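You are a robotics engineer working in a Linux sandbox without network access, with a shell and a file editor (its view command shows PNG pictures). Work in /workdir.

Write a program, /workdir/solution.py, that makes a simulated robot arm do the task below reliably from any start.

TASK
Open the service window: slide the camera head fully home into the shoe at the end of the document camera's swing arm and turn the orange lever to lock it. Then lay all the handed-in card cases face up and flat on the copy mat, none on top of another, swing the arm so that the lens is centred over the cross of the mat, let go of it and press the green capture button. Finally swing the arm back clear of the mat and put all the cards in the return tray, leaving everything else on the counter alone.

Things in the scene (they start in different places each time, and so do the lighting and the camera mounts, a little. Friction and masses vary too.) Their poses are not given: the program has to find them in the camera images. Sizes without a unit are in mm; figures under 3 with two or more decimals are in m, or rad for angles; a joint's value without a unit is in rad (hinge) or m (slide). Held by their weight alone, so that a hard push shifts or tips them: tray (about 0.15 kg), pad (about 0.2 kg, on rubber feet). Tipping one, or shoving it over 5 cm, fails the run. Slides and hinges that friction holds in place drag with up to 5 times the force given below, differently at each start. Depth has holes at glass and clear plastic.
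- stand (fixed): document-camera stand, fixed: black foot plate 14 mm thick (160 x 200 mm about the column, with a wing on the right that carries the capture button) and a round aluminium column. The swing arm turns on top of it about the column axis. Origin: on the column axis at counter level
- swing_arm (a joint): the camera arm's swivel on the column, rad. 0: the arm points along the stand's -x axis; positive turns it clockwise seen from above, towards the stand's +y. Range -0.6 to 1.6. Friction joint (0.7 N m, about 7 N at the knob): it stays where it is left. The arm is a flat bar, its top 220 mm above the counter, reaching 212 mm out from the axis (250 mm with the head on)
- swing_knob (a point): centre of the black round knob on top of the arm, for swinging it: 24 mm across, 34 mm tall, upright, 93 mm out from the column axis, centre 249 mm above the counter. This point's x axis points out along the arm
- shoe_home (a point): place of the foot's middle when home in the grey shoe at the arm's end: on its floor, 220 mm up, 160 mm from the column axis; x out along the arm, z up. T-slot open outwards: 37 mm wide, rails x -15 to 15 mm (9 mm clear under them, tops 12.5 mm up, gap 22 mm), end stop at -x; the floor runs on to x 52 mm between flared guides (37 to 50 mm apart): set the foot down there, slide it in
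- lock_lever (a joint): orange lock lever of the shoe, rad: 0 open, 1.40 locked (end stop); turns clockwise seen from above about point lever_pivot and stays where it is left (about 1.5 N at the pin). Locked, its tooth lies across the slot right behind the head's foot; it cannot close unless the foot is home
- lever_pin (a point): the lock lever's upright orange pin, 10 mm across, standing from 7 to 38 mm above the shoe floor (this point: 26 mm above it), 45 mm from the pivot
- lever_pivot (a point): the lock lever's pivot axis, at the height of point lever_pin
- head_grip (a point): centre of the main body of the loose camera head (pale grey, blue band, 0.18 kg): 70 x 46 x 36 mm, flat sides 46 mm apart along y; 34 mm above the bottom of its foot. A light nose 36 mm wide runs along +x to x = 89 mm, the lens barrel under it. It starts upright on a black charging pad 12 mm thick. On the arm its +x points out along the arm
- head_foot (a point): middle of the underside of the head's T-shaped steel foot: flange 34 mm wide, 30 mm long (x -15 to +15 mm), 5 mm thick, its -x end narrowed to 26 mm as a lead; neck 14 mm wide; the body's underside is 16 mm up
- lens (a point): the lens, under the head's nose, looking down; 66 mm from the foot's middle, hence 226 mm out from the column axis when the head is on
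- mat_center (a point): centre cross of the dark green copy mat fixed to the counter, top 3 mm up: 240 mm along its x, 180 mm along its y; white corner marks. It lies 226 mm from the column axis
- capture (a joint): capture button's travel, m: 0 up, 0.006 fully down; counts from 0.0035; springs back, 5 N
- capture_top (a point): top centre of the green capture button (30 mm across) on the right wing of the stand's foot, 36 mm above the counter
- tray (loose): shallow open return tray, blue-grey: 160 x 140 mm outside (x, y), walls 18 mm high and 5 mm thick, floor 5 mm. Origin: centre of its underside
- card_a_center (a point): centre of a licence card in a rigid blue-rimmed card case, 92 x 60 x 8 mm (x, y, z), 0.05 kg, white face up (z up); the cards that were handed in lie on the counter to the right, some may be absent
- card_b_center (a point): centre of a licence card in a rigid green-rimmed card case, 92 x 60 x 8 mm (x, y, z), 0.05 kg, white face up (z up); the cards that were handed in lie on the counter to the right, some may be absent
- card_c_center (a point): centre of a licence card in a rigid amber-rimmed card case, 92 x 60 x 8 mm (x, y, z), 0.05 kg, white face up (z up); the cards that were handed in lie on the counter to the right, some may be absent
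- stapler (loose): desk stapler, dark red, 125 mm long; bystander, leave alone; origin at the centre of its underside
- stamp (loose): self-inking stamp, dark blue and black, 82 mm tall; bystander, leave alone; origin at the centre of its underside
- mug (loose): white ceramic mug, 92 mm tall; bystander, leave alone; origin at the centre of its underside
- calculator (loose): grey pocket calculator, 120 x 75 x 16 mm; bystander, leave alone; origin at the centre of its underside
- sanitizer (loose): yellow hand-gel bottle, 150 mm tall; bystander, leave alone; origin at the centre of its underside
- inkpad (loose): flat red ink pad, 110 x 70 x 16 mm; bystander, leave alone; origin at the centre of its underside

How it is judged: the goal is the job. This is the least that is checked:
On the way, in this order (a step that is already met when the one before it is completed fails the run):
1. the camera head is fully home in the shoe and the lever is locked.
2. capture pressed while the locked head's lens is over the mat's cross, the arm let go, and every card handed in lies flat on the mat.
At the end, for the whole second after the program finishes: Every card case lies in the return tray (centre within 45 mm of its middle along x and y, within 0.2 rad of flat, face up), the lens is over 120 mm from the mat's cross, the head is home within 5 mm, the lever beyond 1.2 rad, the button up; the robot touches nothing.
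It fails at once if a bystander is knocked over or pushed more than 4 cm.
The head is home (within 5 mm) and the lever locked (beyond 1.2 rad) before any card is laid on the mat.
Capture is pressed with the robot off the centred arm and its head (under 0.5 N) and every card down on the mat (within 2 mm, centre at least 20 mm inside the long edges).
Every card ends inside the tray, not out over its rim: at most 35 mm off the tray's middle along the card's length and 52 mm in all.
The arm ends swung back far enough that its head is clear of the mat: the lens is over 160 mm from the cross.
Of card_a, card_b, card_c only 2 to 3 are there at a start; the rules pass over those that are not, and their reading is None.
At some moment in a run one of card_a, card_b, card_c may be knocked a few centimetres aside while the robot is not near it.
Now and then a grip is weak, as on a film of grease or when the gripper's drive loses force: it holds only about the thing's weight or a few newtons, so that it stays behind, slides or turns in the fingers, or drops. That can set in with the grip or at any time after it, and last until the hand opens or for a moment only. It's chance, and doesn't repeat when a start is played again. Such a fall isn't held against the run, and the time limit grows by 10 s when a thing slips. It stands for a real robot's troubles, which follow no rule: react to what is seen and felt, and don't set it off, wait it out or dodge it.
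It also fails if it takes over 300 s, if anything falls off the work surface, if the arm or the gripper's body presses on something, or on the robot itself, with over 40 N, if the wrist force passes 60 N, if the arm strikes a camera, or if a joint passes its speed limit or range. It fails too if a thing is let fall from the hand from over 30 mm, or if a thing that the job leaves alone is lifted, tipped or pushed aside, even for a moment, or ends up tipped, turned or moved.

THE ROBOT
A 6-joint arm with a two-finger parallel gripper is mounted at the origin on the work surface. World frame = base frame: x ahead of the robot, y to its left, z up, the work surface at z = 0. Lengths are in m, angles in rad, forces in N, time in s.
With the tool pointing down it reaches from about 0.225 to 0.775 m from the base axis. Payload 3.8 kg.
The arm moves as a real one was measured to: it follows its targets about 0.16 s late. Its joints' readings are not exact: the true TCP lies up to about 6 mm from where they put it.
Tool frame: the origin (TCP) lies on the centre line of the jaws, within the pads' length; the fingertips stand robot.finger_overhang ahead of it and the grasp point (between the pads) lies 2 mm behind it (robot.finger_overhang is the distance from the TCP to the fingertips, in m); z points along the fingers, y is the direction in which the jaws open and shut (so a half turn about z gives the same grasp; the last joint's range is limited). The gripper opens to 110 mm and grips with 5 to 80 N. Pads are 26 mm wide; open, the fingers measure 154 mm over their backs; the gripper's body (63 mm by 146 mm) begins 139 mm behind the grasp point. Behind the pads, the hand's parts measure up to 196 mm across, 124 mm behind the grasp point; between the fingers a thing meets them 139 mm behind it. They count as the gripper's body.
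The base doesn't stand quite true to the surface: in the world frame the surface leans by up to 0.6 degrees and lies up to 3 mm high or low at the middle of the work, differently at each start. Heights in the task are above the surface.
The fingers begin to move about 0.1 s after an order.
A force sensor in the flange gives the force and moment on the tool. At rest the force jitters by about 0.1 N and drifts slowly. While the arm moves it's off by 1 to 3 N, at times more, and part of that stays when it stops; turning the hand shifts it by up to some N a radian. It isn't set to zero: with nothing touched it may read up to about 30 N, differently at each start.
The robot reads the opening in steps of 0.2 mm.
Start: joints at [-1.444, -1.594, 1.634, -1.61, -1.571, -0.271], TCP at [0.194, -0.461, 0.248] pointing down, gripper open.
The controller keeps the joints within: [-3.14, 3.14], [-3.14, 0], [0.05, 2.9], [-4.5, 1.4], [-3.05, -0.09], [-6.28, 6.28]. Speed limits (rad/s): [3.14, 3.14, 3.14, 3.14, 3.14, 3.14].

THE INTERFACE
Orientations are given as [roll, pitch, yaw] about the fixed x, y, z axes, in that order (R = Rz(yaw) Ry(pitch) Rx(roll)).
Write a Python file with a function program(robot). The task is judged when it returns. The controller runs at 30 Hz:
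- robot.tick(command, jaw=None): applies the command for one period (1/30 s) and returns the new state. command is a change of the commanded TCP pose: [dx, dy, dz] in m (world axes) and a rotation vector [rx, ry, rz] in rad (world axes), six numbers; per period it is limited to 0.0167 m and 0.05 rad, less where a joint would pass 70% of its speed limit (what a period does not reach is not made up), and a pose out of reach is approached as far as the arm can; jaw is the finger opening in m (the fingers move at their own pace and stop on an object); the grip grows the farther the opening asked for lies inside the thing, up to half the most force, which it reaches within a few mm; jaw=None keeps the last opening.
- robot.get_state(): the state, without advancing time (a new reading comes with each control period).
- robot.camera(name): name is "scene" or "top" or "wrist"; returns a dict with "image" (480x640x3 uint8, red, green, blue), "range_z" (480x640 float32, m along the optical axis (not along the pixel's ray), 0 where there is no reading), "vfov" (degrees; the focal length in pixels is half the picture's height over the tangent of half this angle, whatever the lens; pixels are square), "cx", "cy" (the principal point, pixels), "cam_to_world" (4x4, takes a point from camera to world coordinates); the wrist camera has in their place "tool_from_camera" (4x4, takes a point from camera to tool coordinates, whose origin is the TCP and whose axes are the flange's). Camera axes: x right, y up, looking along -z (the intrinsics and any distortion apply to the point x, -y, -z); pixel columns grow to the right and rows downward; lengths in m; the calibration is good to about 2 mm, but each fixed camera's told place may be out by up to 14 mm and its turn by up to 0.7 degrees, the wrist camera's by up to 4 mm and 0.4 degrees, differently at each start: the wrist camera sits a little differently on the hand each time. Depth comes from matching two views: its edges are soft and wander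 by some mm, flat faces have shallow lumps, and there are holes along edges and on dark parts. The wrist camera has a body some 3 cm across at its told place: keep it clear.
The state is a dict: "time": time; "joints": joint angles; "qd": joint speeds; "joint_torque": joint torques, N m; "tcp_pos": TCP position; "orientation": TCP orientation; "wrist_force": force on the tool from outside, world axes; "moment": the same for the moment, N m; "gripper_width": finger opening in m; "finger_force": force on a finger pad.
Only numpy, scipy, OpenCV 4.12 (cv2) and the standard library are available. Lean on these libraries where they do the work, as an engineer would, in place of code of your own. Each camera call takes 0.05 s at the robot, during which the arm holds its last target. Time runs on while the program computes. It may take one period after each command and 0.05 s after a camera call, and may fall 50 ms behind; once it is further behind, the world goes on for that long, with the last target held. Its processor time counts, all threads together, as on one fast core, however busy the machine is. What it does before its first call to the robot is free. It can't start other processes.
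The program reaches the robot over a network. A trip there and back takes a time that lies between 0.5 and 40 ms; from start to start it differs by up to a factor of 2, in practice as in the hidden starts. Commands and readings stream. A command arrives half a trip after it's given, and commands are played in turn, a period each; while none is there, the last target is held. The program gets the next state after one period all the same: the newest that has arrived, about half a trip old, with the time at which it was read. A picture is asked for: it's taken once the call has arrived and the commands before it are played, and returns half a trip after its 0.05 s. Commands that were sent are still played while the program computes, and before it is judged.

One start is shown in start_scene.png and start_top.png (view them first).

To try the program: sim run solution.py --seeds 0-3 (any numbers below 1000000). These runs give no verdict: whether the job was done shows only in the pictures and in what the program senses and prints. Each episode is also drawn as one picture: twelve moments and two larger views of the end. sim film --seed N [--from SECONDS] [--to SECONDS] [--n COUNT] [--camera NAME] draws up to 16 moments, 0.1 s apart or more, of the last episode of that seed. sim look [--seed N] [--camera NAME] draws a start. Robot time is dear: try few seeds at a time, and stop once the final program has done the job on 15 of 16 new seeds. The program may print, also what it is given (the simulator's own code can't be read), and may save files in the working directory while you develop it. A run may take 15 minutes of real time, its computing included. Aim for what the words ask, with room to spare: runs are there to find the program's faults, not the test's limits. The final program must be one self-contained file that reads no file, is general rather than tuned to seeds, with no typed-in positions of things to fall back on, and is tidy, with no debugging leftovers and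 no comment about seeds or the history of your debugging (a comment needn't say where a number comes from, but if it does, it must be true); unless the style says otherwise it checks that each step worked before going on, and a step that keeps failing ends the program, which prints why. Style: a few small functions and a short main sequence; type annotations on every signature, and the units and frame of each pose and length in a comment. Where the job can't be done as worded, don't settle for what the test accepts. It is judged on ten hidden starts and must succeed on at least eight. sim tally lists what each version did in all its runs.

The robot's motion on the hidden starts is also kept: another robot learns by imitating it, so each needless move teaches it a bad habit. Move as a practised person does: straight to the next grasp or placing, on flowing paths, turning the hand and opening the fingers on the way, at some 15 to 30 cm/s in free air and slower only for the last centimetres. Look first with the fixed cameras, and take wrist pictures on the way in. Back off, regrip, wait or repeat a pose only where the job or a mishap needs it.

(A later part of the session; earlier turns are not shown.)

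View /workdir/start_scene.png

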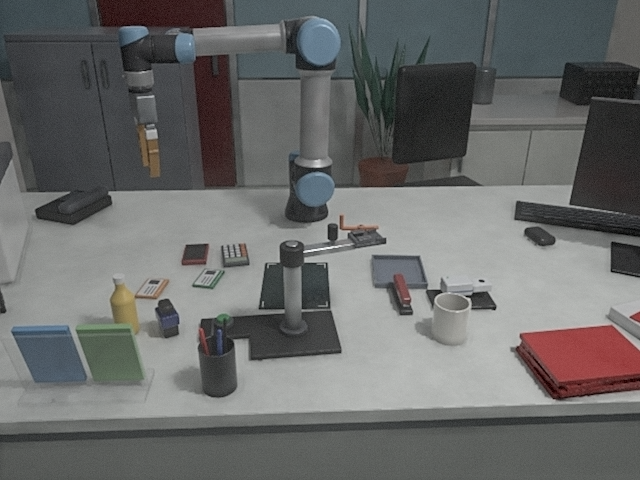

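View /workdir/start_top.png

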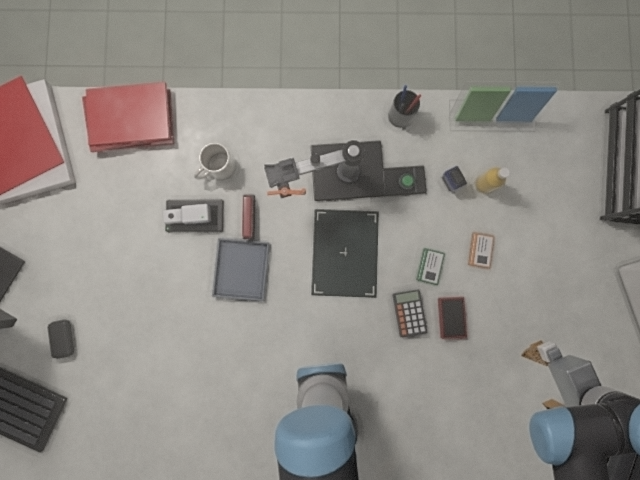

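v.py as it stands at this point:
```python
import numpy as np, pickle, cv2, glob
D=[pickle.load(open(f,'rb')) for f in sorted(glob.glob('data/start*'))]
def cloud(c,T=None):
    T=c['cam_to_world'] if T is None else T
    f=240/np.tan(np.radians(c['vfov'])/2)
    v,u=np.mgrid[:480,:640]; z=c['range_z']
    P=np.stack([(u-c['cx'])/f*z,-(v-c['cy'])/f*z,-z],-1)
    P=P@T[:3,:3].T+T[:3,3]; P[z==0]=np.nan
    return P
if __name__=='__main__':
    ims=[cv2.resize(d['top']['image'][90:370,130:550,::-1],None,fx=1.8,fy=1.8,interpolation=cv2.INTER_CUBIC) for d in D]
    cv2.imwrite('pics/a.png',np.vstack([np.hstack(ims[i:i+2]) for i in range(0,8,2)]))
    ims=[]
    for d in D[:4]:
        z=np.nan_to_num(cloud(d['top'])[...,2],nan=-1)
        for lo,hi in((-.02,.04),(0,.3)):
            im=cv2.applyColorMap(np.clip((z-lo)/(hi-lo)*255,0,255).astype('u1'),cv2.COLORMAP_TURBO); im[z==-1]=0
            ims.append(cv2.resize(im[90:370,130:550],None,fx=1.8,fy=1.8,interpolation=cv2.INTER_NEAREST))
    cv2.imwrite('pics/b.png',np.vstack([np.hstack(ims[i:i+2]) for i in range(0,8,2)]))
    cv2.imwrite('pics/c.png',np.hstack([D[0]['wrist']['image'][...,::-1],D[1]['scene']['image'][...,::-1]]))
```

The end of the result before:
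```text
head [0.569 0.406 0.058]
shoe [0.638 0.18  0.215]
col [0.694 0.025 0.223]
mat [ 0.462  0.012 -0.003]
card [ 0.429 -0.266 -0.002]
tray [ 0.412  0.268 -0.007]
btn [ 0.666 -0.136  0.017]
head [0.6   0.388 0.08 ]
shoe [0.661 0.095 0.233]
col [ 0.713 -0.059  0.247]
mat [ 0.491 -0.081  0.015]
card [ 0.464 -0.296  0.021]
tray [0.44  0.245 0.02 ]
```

```bash
cd /workdir; cat > probe2.py <<'E'
import numpy as np, pickle, os
from scipy.spatial.transform import Rotation as Ro
def program(robot):
    out={'top':robot.camera('top'),'shots':[],'log':[]}
    s=robot.get_state(); cur=np.r_[s['tcp_pos'],s['orientation'][2]]
    def tick(d,jaw=None):
        nonlocal cur
        s=robot.tick([*d[:3],0,0,d[3]],jaw); cur=cur+d; out['log'].append((cur.copy(),s)); return s
    def go(p,jaw=None,v=.25):
        a=cur.copy(); p=np.array(p,float); T=max(np.linalg.norm(p[:3]-a[:3])/v,abs(p[3]-a[3])/.7,.4); n=int(T*30)
        for i in range(1,n+1):
            t=i/n; tick(a+(p-a)*(10*t**3-15*t**4+6*t**5)-cur,jaw)
    def shot(name):
        for i in range(12): s=tick(np.zeros(4))
        out['shots'].append((name,robot.camera('wrist'),robot.get_state()))
    go([.42,-.27,.15,np.pi],.08); shot('card15')
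    go([.42,-.27,.06,np.pi]); shot('card06')
    go([.45,0,.12,np.pi]); shot('mat')
    go([.42,.26,.10,np.pi]); shot('tray')
    go([.57,.39,.18,1.57]); shot('head18')
    go([.57,.39,.12,1.57]); shot('head12')
    go([.57,.39,.33,1.84]); go([.64,.18,.33,1.84],.046); shot('shoe33')
    go([.64,.19,.29,1.84]); shot('shoe29')
    go([.64,.18,.33,np.pi],0.); shot('shoe_pi')
    go([.66,.1,.33,np.pi],0.); shot('knob_pi')
    go([.45,0.1,.33,np.pi],0.);go([.3,0.1,.045,np.pi],0.03); shot('table')
    f0=s=tick(np.zeros(4))['wrist_force']
    for i in range(150):
        s=tick(np.array([0,0,-.0004,0]))
        if s['wrist_force'][2]-f0[2]>4: break
    shot('touch')
    go(cur+[0,0,.05,0])
    pickle.dump(out,open(f'data/p2_{out["top"]["cam_to_world"][0,3]:.4f}.pkl','wb'))
E
sim run probe2.py --seeds 0-1; ls data pics
```

```text
seed 0: ran (22.99 s)
  peaks (forces smoothed over 0.04 s; joint_speed as a share of its limit): {'wrist_N': 38.3, 'joint_speed': 0.44}
seed 1: ran (23.12 s)
  peaks (forces smoothed over 0.04 s; joint_speed as a share of its limit): {'wrist_N': 39.48, 'joint_speed': 0.44}
seed 0 drawn, picture: /workdir/pics/film_10_0.png
seed 1 drawn, picture: /workdir/pics/film_10_1.png
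2 run
data:
p2_0.4059.pkl
p2_0.4226.pkl
start0_872.pkl
start1_873.pkl
start2_871.pkl
start3_869.pkl
start4_1425.pkl
start5_1431.pkl
start6_1427.pkl
start7_1434.pkl

pics:
a.png
b.png
c.png
film_10_0.png
film_10_1.png
```

```bash
cd /workdir; cat > v2.py <<'E'
from v import *
from scipy.spatial.transform import Rotation as Ro
def Tof(s):
    T=np.eye(4);T[:3,:3]=Ro.from_euler('xyz',s['orientation']).as_matrix();T[:3,3]=s['tcp_pos'];return T
P2=[pickle.load(open(f,'rb')) for f in ('data/p2_0.4226.pkl','data/p2_0.4059.pkl')]
if __name__=='__main__':
  for j,o in enumerate(P2):
    ims=[c['image'][...,::-1] for n,c,s in o['shots']]
    cv2.imwrite(f'pics/w{j}.png',np.vstack([np.hstack(ims[i:i+3]) for i in range(0,12,3)]))
    ims=[]
    for n,c,s in o['shots']:
        z=np.nan_to_num(cloud(c,Tof(s)@c['tool_from_camera'])[...,2],nan=-1)
        lo,hi=(.2,.28) if n[:4] in('shoe','knob') else (-.01,.08) if n[:4]=='head' else (-.01,.03)
        im=cv2.applyColorMap(np.clip((z-lo)/(hi-lo)*255,0,255).astype('u1'),cv2.COLORMAP_TURBO); im[z==-1]=0
        ims.append(im); print(n,np.median(z[(z>-.02)&(z<.012)]))
    cv2.imwrite(f'pics/d{j}.png',np.vstack([np.hstack(ims[i:i+3]) for i in range(0,12,3)]))
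    for c,s in o['log'][-45:-8]: print(round(s['time'],3),(c[:3]*1e3).round(1),(s['tcp_pos']*1e3).round(1),s['wrist_force'].round(1))
E
python3 v2.py
```

View /workdir/pics/w0.png

View /workdir/pics/d0.png

```text
card15 0.0030061694807398953
card06 0.0031841003904190535
mat 0.005579194946811639
tray 0.006529517266210871
head18 0.006116623708887214
head12 0.006548350466215241
shoe33 0.0031993433371044766
shoe29 0.003758801507845577
shoe_pi 0.0053995729799763414
knob_pi 0.005175872006990878
table 0.006045707619754592
touch 0.006062294531060608
20.117 [300.  100.   27.4] [300.  100.   29.5] [ -3.5   4.5 -11.1]
20.15 [300. 100.  27.] [300.  100.   29.1] [ -3.    4.1 -11. ]
20.183 [300.  100.   26.6] [300.  100.   28.7] [ -3.3   4.3 -11.3]
20.217 [300.  100.   26.2] [300.  100.   28.3] [ -3.7   4.2 -11.2]
20.25 [300.  100.   25.8] [300.  100.   27.9] [ -3.4   4.3 -11.6]
20.283 [300.  100.   25.4] [300.  100.   27.5] [ -3.6   3.8 -11.3]
20.317 [300. 100.  25.] [300.  100.   27.1] [ -3.1   4.1 -11.3]
20.35 [300.  100.   24.6] [300.  100.   26.7] [ -3.4   4.  -11.5]
20.383 [300.  100.   24.2] [300.  100.   26.3] [ -3.2   3.8 -11.4]
20.417 [300.  100.   23.8] [300.  100.   25.9] [ -3.1   4.  -11.4]
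20.45 [300.  100.   23.4] [300.  100.   25.5] [ -3.2   4.1 -11.5]
20.483 [300. 100.  23.] [300.  100.   25.1] [ -3.    4.  -11.6]
20.517 [300.  100.   22.6] [300.  100.   24.7] [ -3.3   3.9 -11.4]
20.55 [300.  100.   22.2] [300.  100.   24.3] [ -3.    3.9 -11.7]
20.583 [300.  100.   21.8] [300.  100.   23.9] [ -2.8   4.3 -11.4]
20.617 [300.  100.   21.4] [300.  100.   23.5] [ -2.7   4.3 -11.7]
20.65 [300. 100.  21.] [300.  100.   23.1] [ -2.8   4.1 -11.6]
20.683 [300.  100.   20.6] [300.  100.   22.7] [ -2.7   4.  -11.7]
20.717 [300.  100.   20.2] [300.  100.   22.3] [ -3.1   4.2 -11.7]
20.75 [300.  100.   19.8] [300.  100.   21.9] [ -3.4   4.3 -10.7]
20.783 [300.  100.   19.4] [300.  100.   21.5] [-4.5  4.2 -6.9]
20.817 [300.  100.   19.4] [300.1 100.   21.2] [-6.2  4.4 -1.4]
20.85 [300.  100.   19.4] [300.3 100.   21. ] [-8.2  4.3  4.8]
20.883 [300.  100.   19.4] [300.3 100.   20.7] [-10.5   4.5  10.1]
20.917 [300.  100.   19.4] [300.4 100.   20.5] [-12.7   4.9  14.2]
20.95 [300.  100.   19.4] [300.5 100.   20.5] [-13.7   5.1  17.7]
20.983 [300.  100.   19.4] [300.5 100.   20.4] [-14.8   4.8  20.2]
21.017 [300.  100.   19.4] [300.6 100.   20.3] [-15.7   5.2  21.8]
21.05 [300.  100.   19.4] [300.6 100.   20.3] [-16.    5.   22.7]
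21.083 [300.  100.   19.4] [300.6 100.   20.3] [-16.3   4.9  23.3]
21.117 [300.  100.   19.4] [300.6 100.   20.3] [-16.6   5.4  23.6]
21.15 [300.  100.   19.4] [300.6  99.9  20.2] [-16.5   5.3  24. ]
21.183 [300.  100.   19.4] [300.6 100.   20.2] [-16.8   5.4  24.3]
21.3 [300.  100.   19.7] [300.6 100.   20.2] [-16.8   5.4  24.5]
21.333 [300.  100.   21.2] [300.6 100.   20.2] [-16.5   5.1  24.5]
21.367 [300.  100.   24.6] [300.6 100.   20.2] [-16.6   5.2  23.9]
21.4 [300.  100.   29.9] [300.5 100.   20.4] [-14.8   5.4  19.3]
card15 0.003800394455716727
card06 0.0033795042801784414
mat 0.0036191316450632227
tray 0.003844433552522758
head18 0.0022074663366058456
head12 0.002127380598603096
shoe33 0.002120683210754648
shoe29 0.0020571007364310334
shoe_pi 0.0019920741702717515
knob_pi 0.0017448843620505583
table 0.004868482191228124
touch 0.004602725046340558
20.242 [300.  100.   25.8] [300. 100.  28.] [ 2.5 -1.9 -3. ]
20.275 [300.  100.   25.4] [300.  100.   27.5] [ 2.8 -1.6 -2.8]
20.308 [300. 100.  25.] [300.  100.   27.1] [ 2.7 -1.9 -3.3]
20.342 [300.  100.   24.6] [300.  100.   26.8] [ 2.8 -1.7 -3.1]
20.375 [300.  100.   24.2] [300.  100.   26.3] [ 2.7 -2.  -2.9]
20.408 [300.  100.   23.8] [300.  100.   25.9] [ 2.9 -1.6 -3.1]
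20.442 [300.  100.   23.4] [300.  100.   25.5] [ 3.3 -1.6 -3.3]
20.475 [300. 100.  23.] [300.  100.   25.1] [ 3.1 -1.9 -3.2]
20.508 [300.  100.   22.6] [300.  100.   24.7] [ 3.3 -1.8 -2.8]
20.542 [300.  100.   22.2] [300.  100.   24.3] [ 3.2 -1.9 -2.3]
20.575 [300.  100.   21.8] [300.  100.   23.9] [ 2.9 -2.3 -2.8]
20.608 [300.  100.   21.4] [300.  100.   23.6] [ 2.8 -2.6 -2.7]
20.642 [300. 100.  21.] [300.  100.   23.1] [ 2.8 -2.2 -2.5]
20.675 [300.  100.   20.6] [300.  100.   22.8] [ 2.9 -2.5 -2.2]
20.708 [300.  100.   20.2] [300.  100.   22.3] [ 2.9 -2.3 -2.3]
20.742 [300.  100.   19.8] [300.  100.   21.9] [ 2.5 -2.3 -2.2]
20.775 [300.  100.   19.4] [300.  100.   21.5] [ 2.6 -2.1 -2.3]
20.808 [300. 100.  19.] [300.  100.   21.1] [ 2.6 -2.6 -2.3]
20.842 [300.  100.   18.6] [300.  100.   20.7] [ 2.7 -2.4 -2.5]
20.875 [300.  100.   18.2] [300.  100.   20.4] [ 2.2 -2.7 -2.6]
20.908 [300.  100.   17.8] [300.1 100.   20. ] [ 1.2 -2.3  2.1]
20.942 [300.  100.   17.8] [300.2 100.   19.7] [-0.3 -1.7  7.7]
20.975 [300.  100.   17.8] [300.3 100.   19.4] [-2.1 -1.6 13.9]
21.008 [300.  100.   17.8] [300.4 100.   19.2] [-4.4 -1.1 19.6]
21.042 [300.  100.   17.8] [300.4 100.   19. ] [-6.7 -1.3 24.4]
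21.075 [300.  100.   17.8] [300.5  99.9  18.9] [-7.9 -1.4 27.6]
21.108 [300.  100.   17.8] [300.5 100.   18.8] [-8.7 -1.4 29.8]
21.142 [300.  100.   17.8] [300.6  99.9  18.8] [-9.5 -1.4 31.4]
21.175 [300.  100.   17.8] [300.6  99.9  18.7] [-9.6 -1.  32.4]
21.208 [300.  100.   17.8] [300.6  99.9  18.7] [-10.1  -1.3  33.4]
21.242 [300.  100.   17.8] [300.6 100.   18.7] [-10.1  -1.3  33.7]
21.275 [300.  100.   17.8] [300.6  99.9  18.7] [-10.5  -1.   34. ]
21.308 [300.  100.   17.8] [300.6  99.9  18.7] [-10.6  -1.3  34.2]
21.425 [300.  100.   18.1] [300.6  99.9  18.7] [-10.6  -1.2  34.4]
21.458 [300.  100.   19.6] [300.6  99.9  18.7] [-10.9  -1.   34.4]
21.492 [300. 100.  23.] [300.6  99.9  18.7] [-10.6  -1.1  33.5]
21.525 [300.  100.   28.3] [300.5  99.9  18.8] [-8.9 -1.2 29.1]
```

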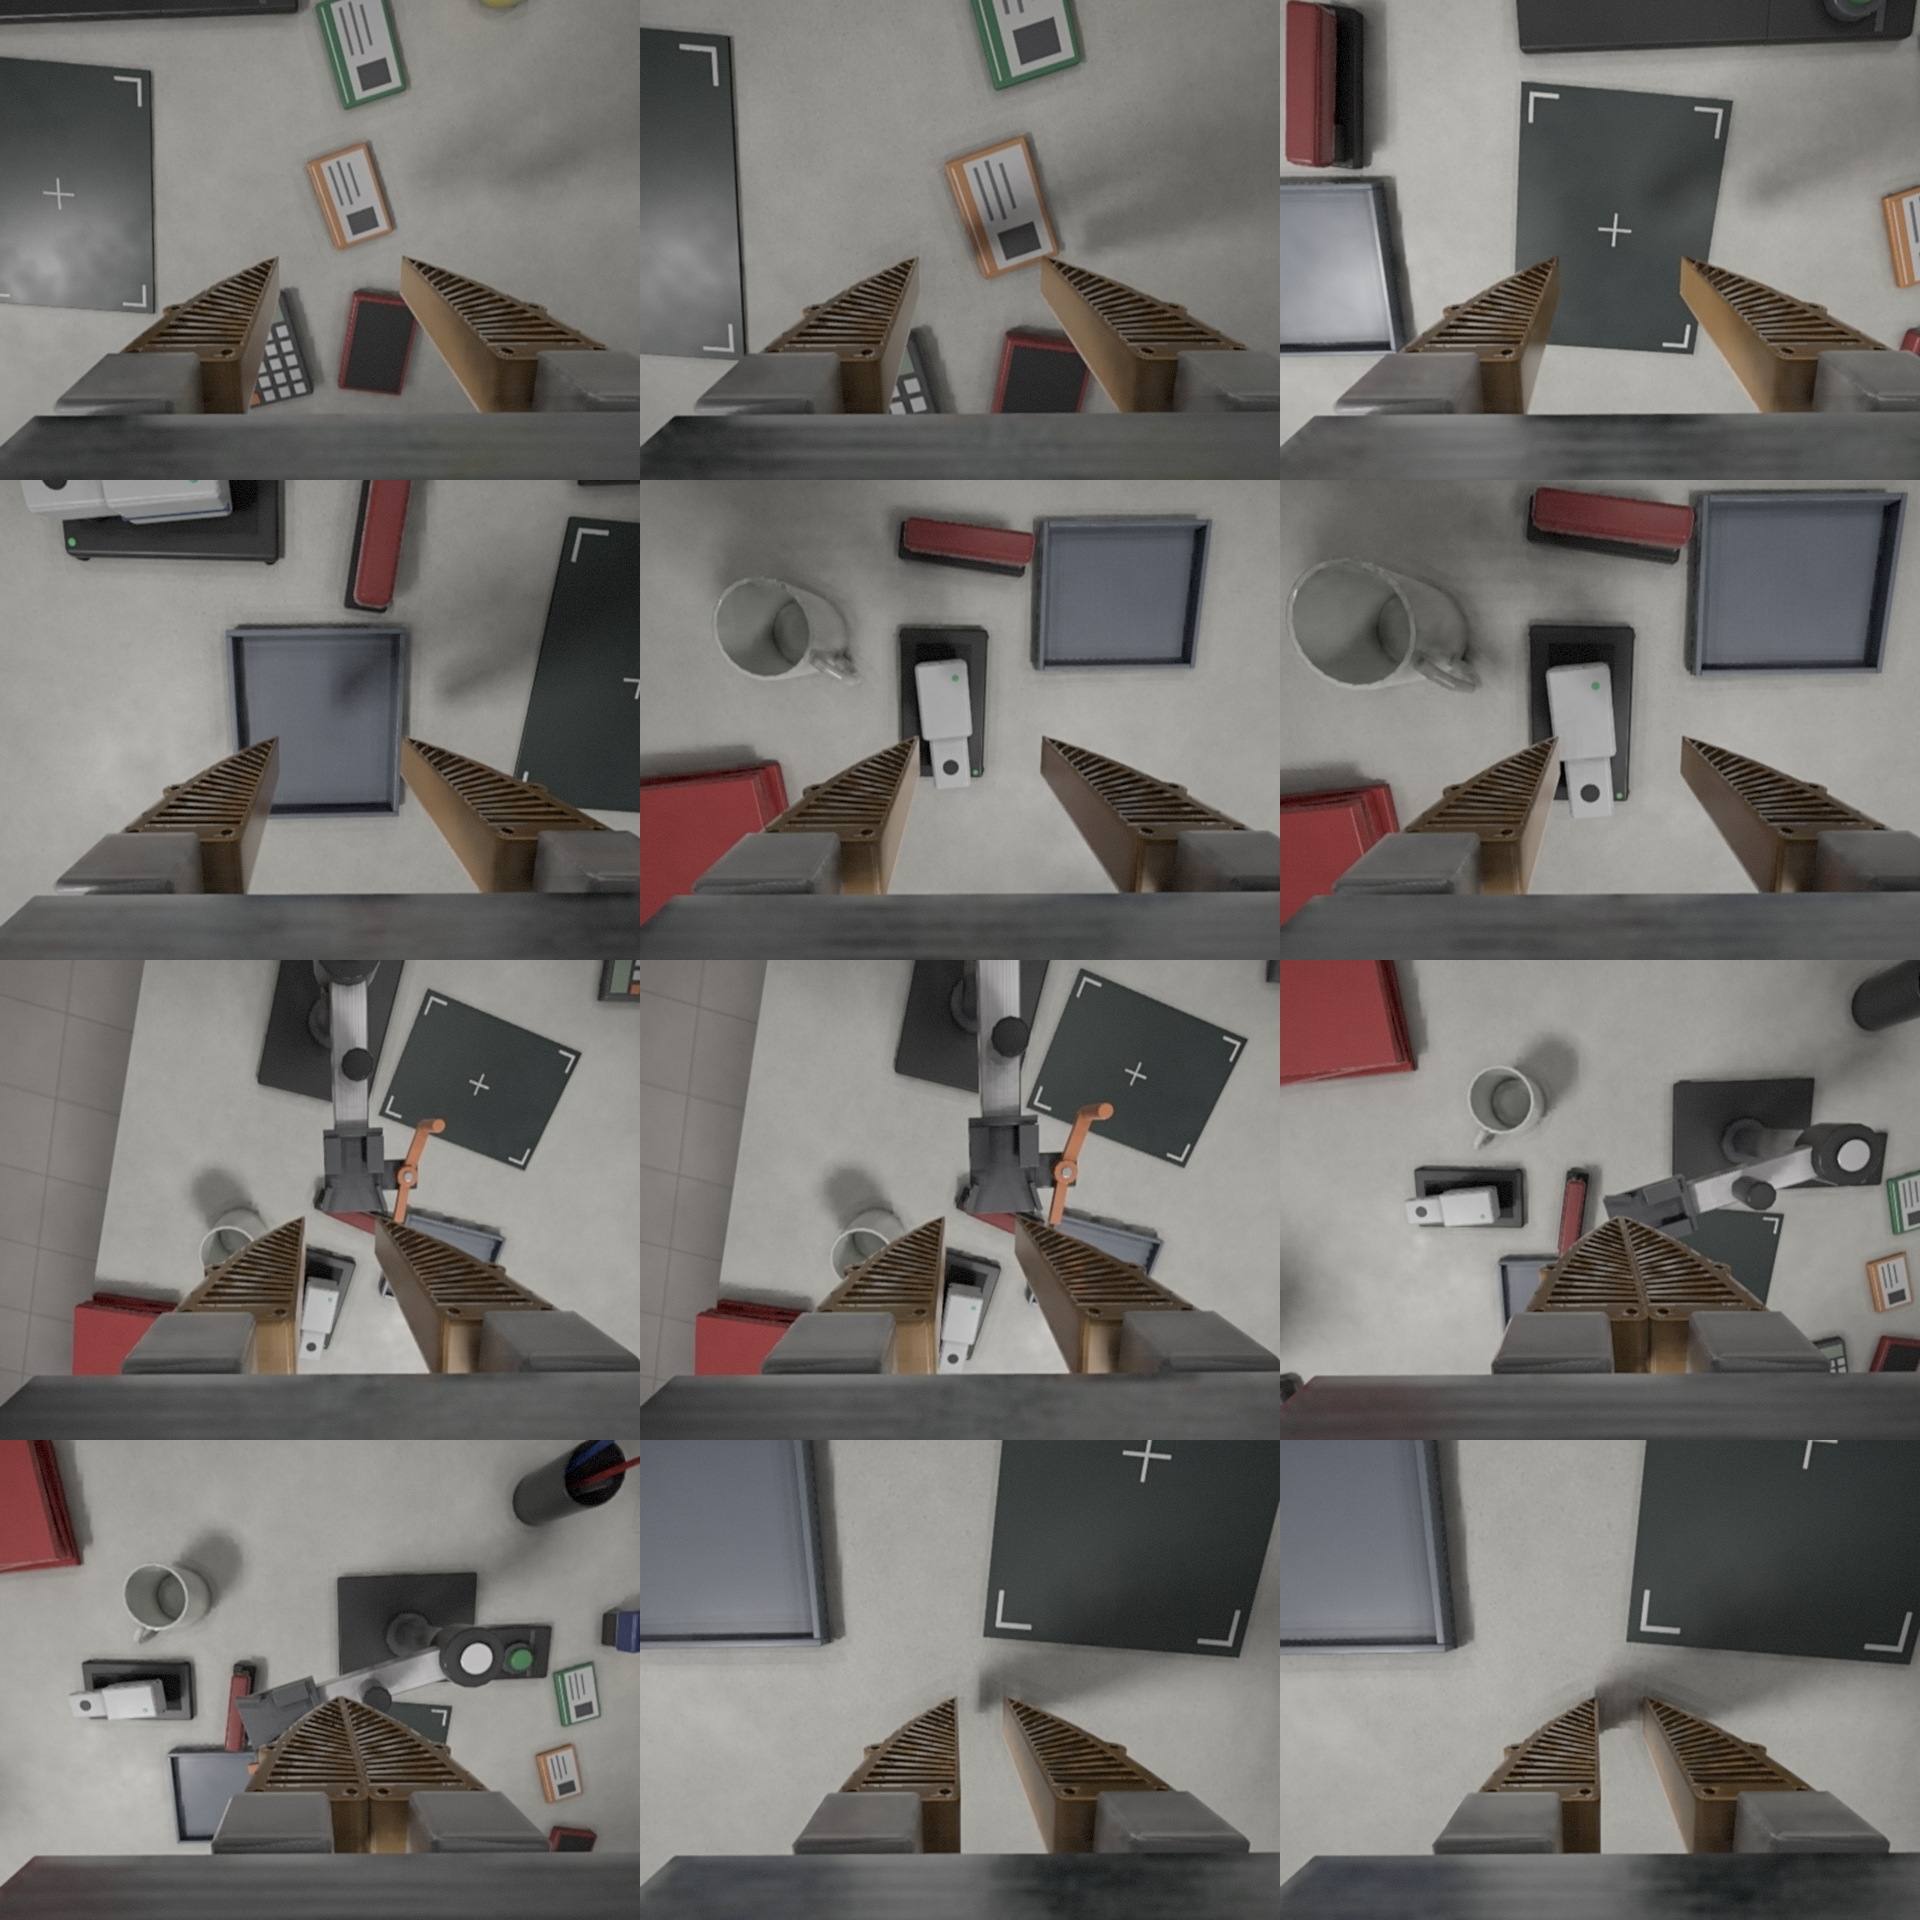

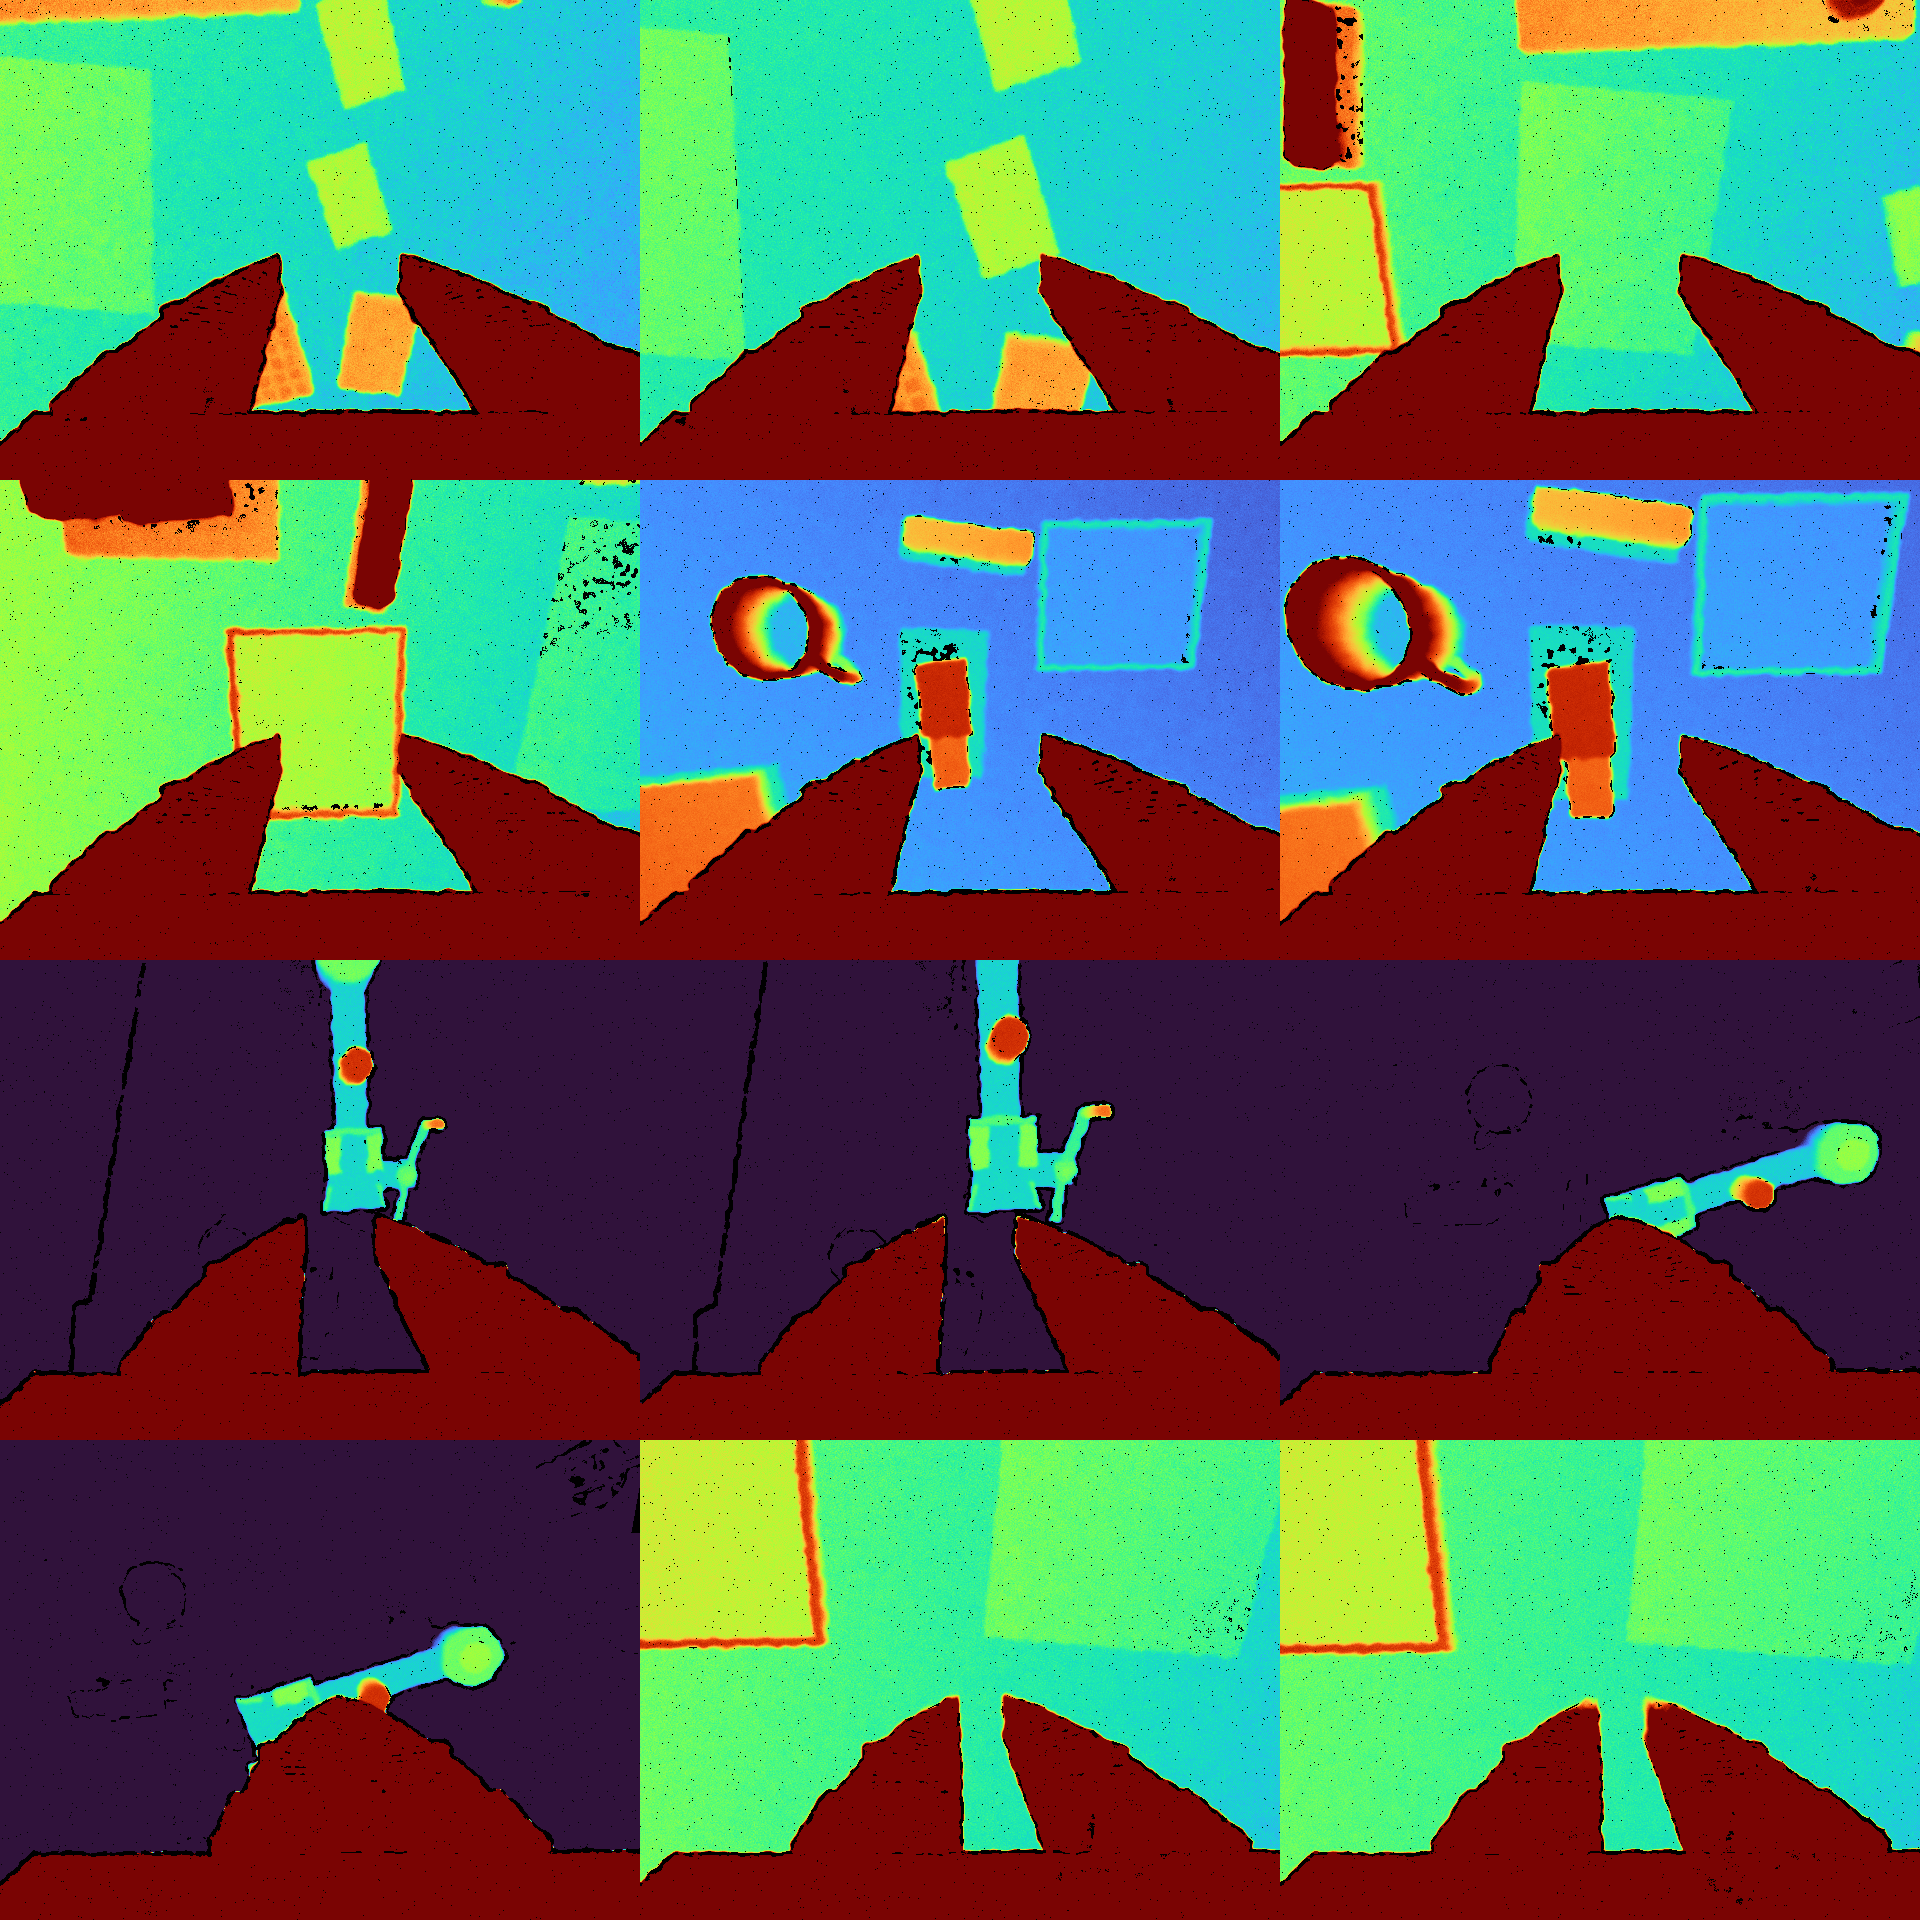

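```bash
cd /workdir; cat > v3.py <<'E'
from v2 import *
def scat(P,ax,rng,S,col):
    W=int((rng[1]-rng[0])*S);H=int((rng[3]-rng[2])*S);im=np.zeros((H,W,3),'u1')
    for g in np.arange(np.ceil(rng[0]*100),rng[1]*100): cv2.line(im,(int((g/100-rng[0])*S),0),(int((g/100-rng[0])*S),H),(60,60,60) if g else (160,160,160))
    for g in np.arange(np.ceil(rng[2]*100),rng[3]*100): cv2.line(im,(0,H-1-int((g/100-rng[2])*S)),(W,H-1-int((g/100-rng[2])*S)),(60,60,60) if g else (160,160,160))
    u=((P[:,ax[0]]-rng[0])*S).astype(int);v=H-1-((P[:,ax[1]]-rng[2])*S).astype(int);k=(u>=0)&(u<W-1)&(v>=0)&(v<H-1)
    for a in(0,1):
        for b in (0,1): im[v[k]+a,u[k]+b]=col[k]
    return im
def cm(z,lo,hi): return cv2.applyColorMap(np.clip((z-lo)/(hi-lo)*255,0,255).astype('u1').reshape(-1,1),cv2.COLORMAP_TURBO)[:,0]
if __name__=='__main__':
    n,c,s=P2[0]['shots'][0]
    P=cloud(c,c['tool_from_camera']).reshape(-1,3);P=P[P[:,2]<.04]
    a=scat(P,(1,2),(-.1,.1,-.13,.03),5000,cm(P[:,0],-.02,.02)); b=scat(P,(0,2),(-.05,.05,-.13,.03),5000,cm(P[:,1],-.07,.07))
    cv2.imwrite('pics/a.png',np.hstack([a,b]))
    print(s['gripper_width'])
    ims=[cv2.resize(o['shots'][7][1]['image'][40:300,280:520,::-1],None,fx=3.5,fy=3.5,interpolation=cv2.INTER_CUBIC) for o in P2]
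    cv2.imwrite('pics/b.png',np.hstack(ims))
E
python3 v3.py
```

View /workdir/pics/a.png

View /workdir/pics/b.png

```text
0.080019
```

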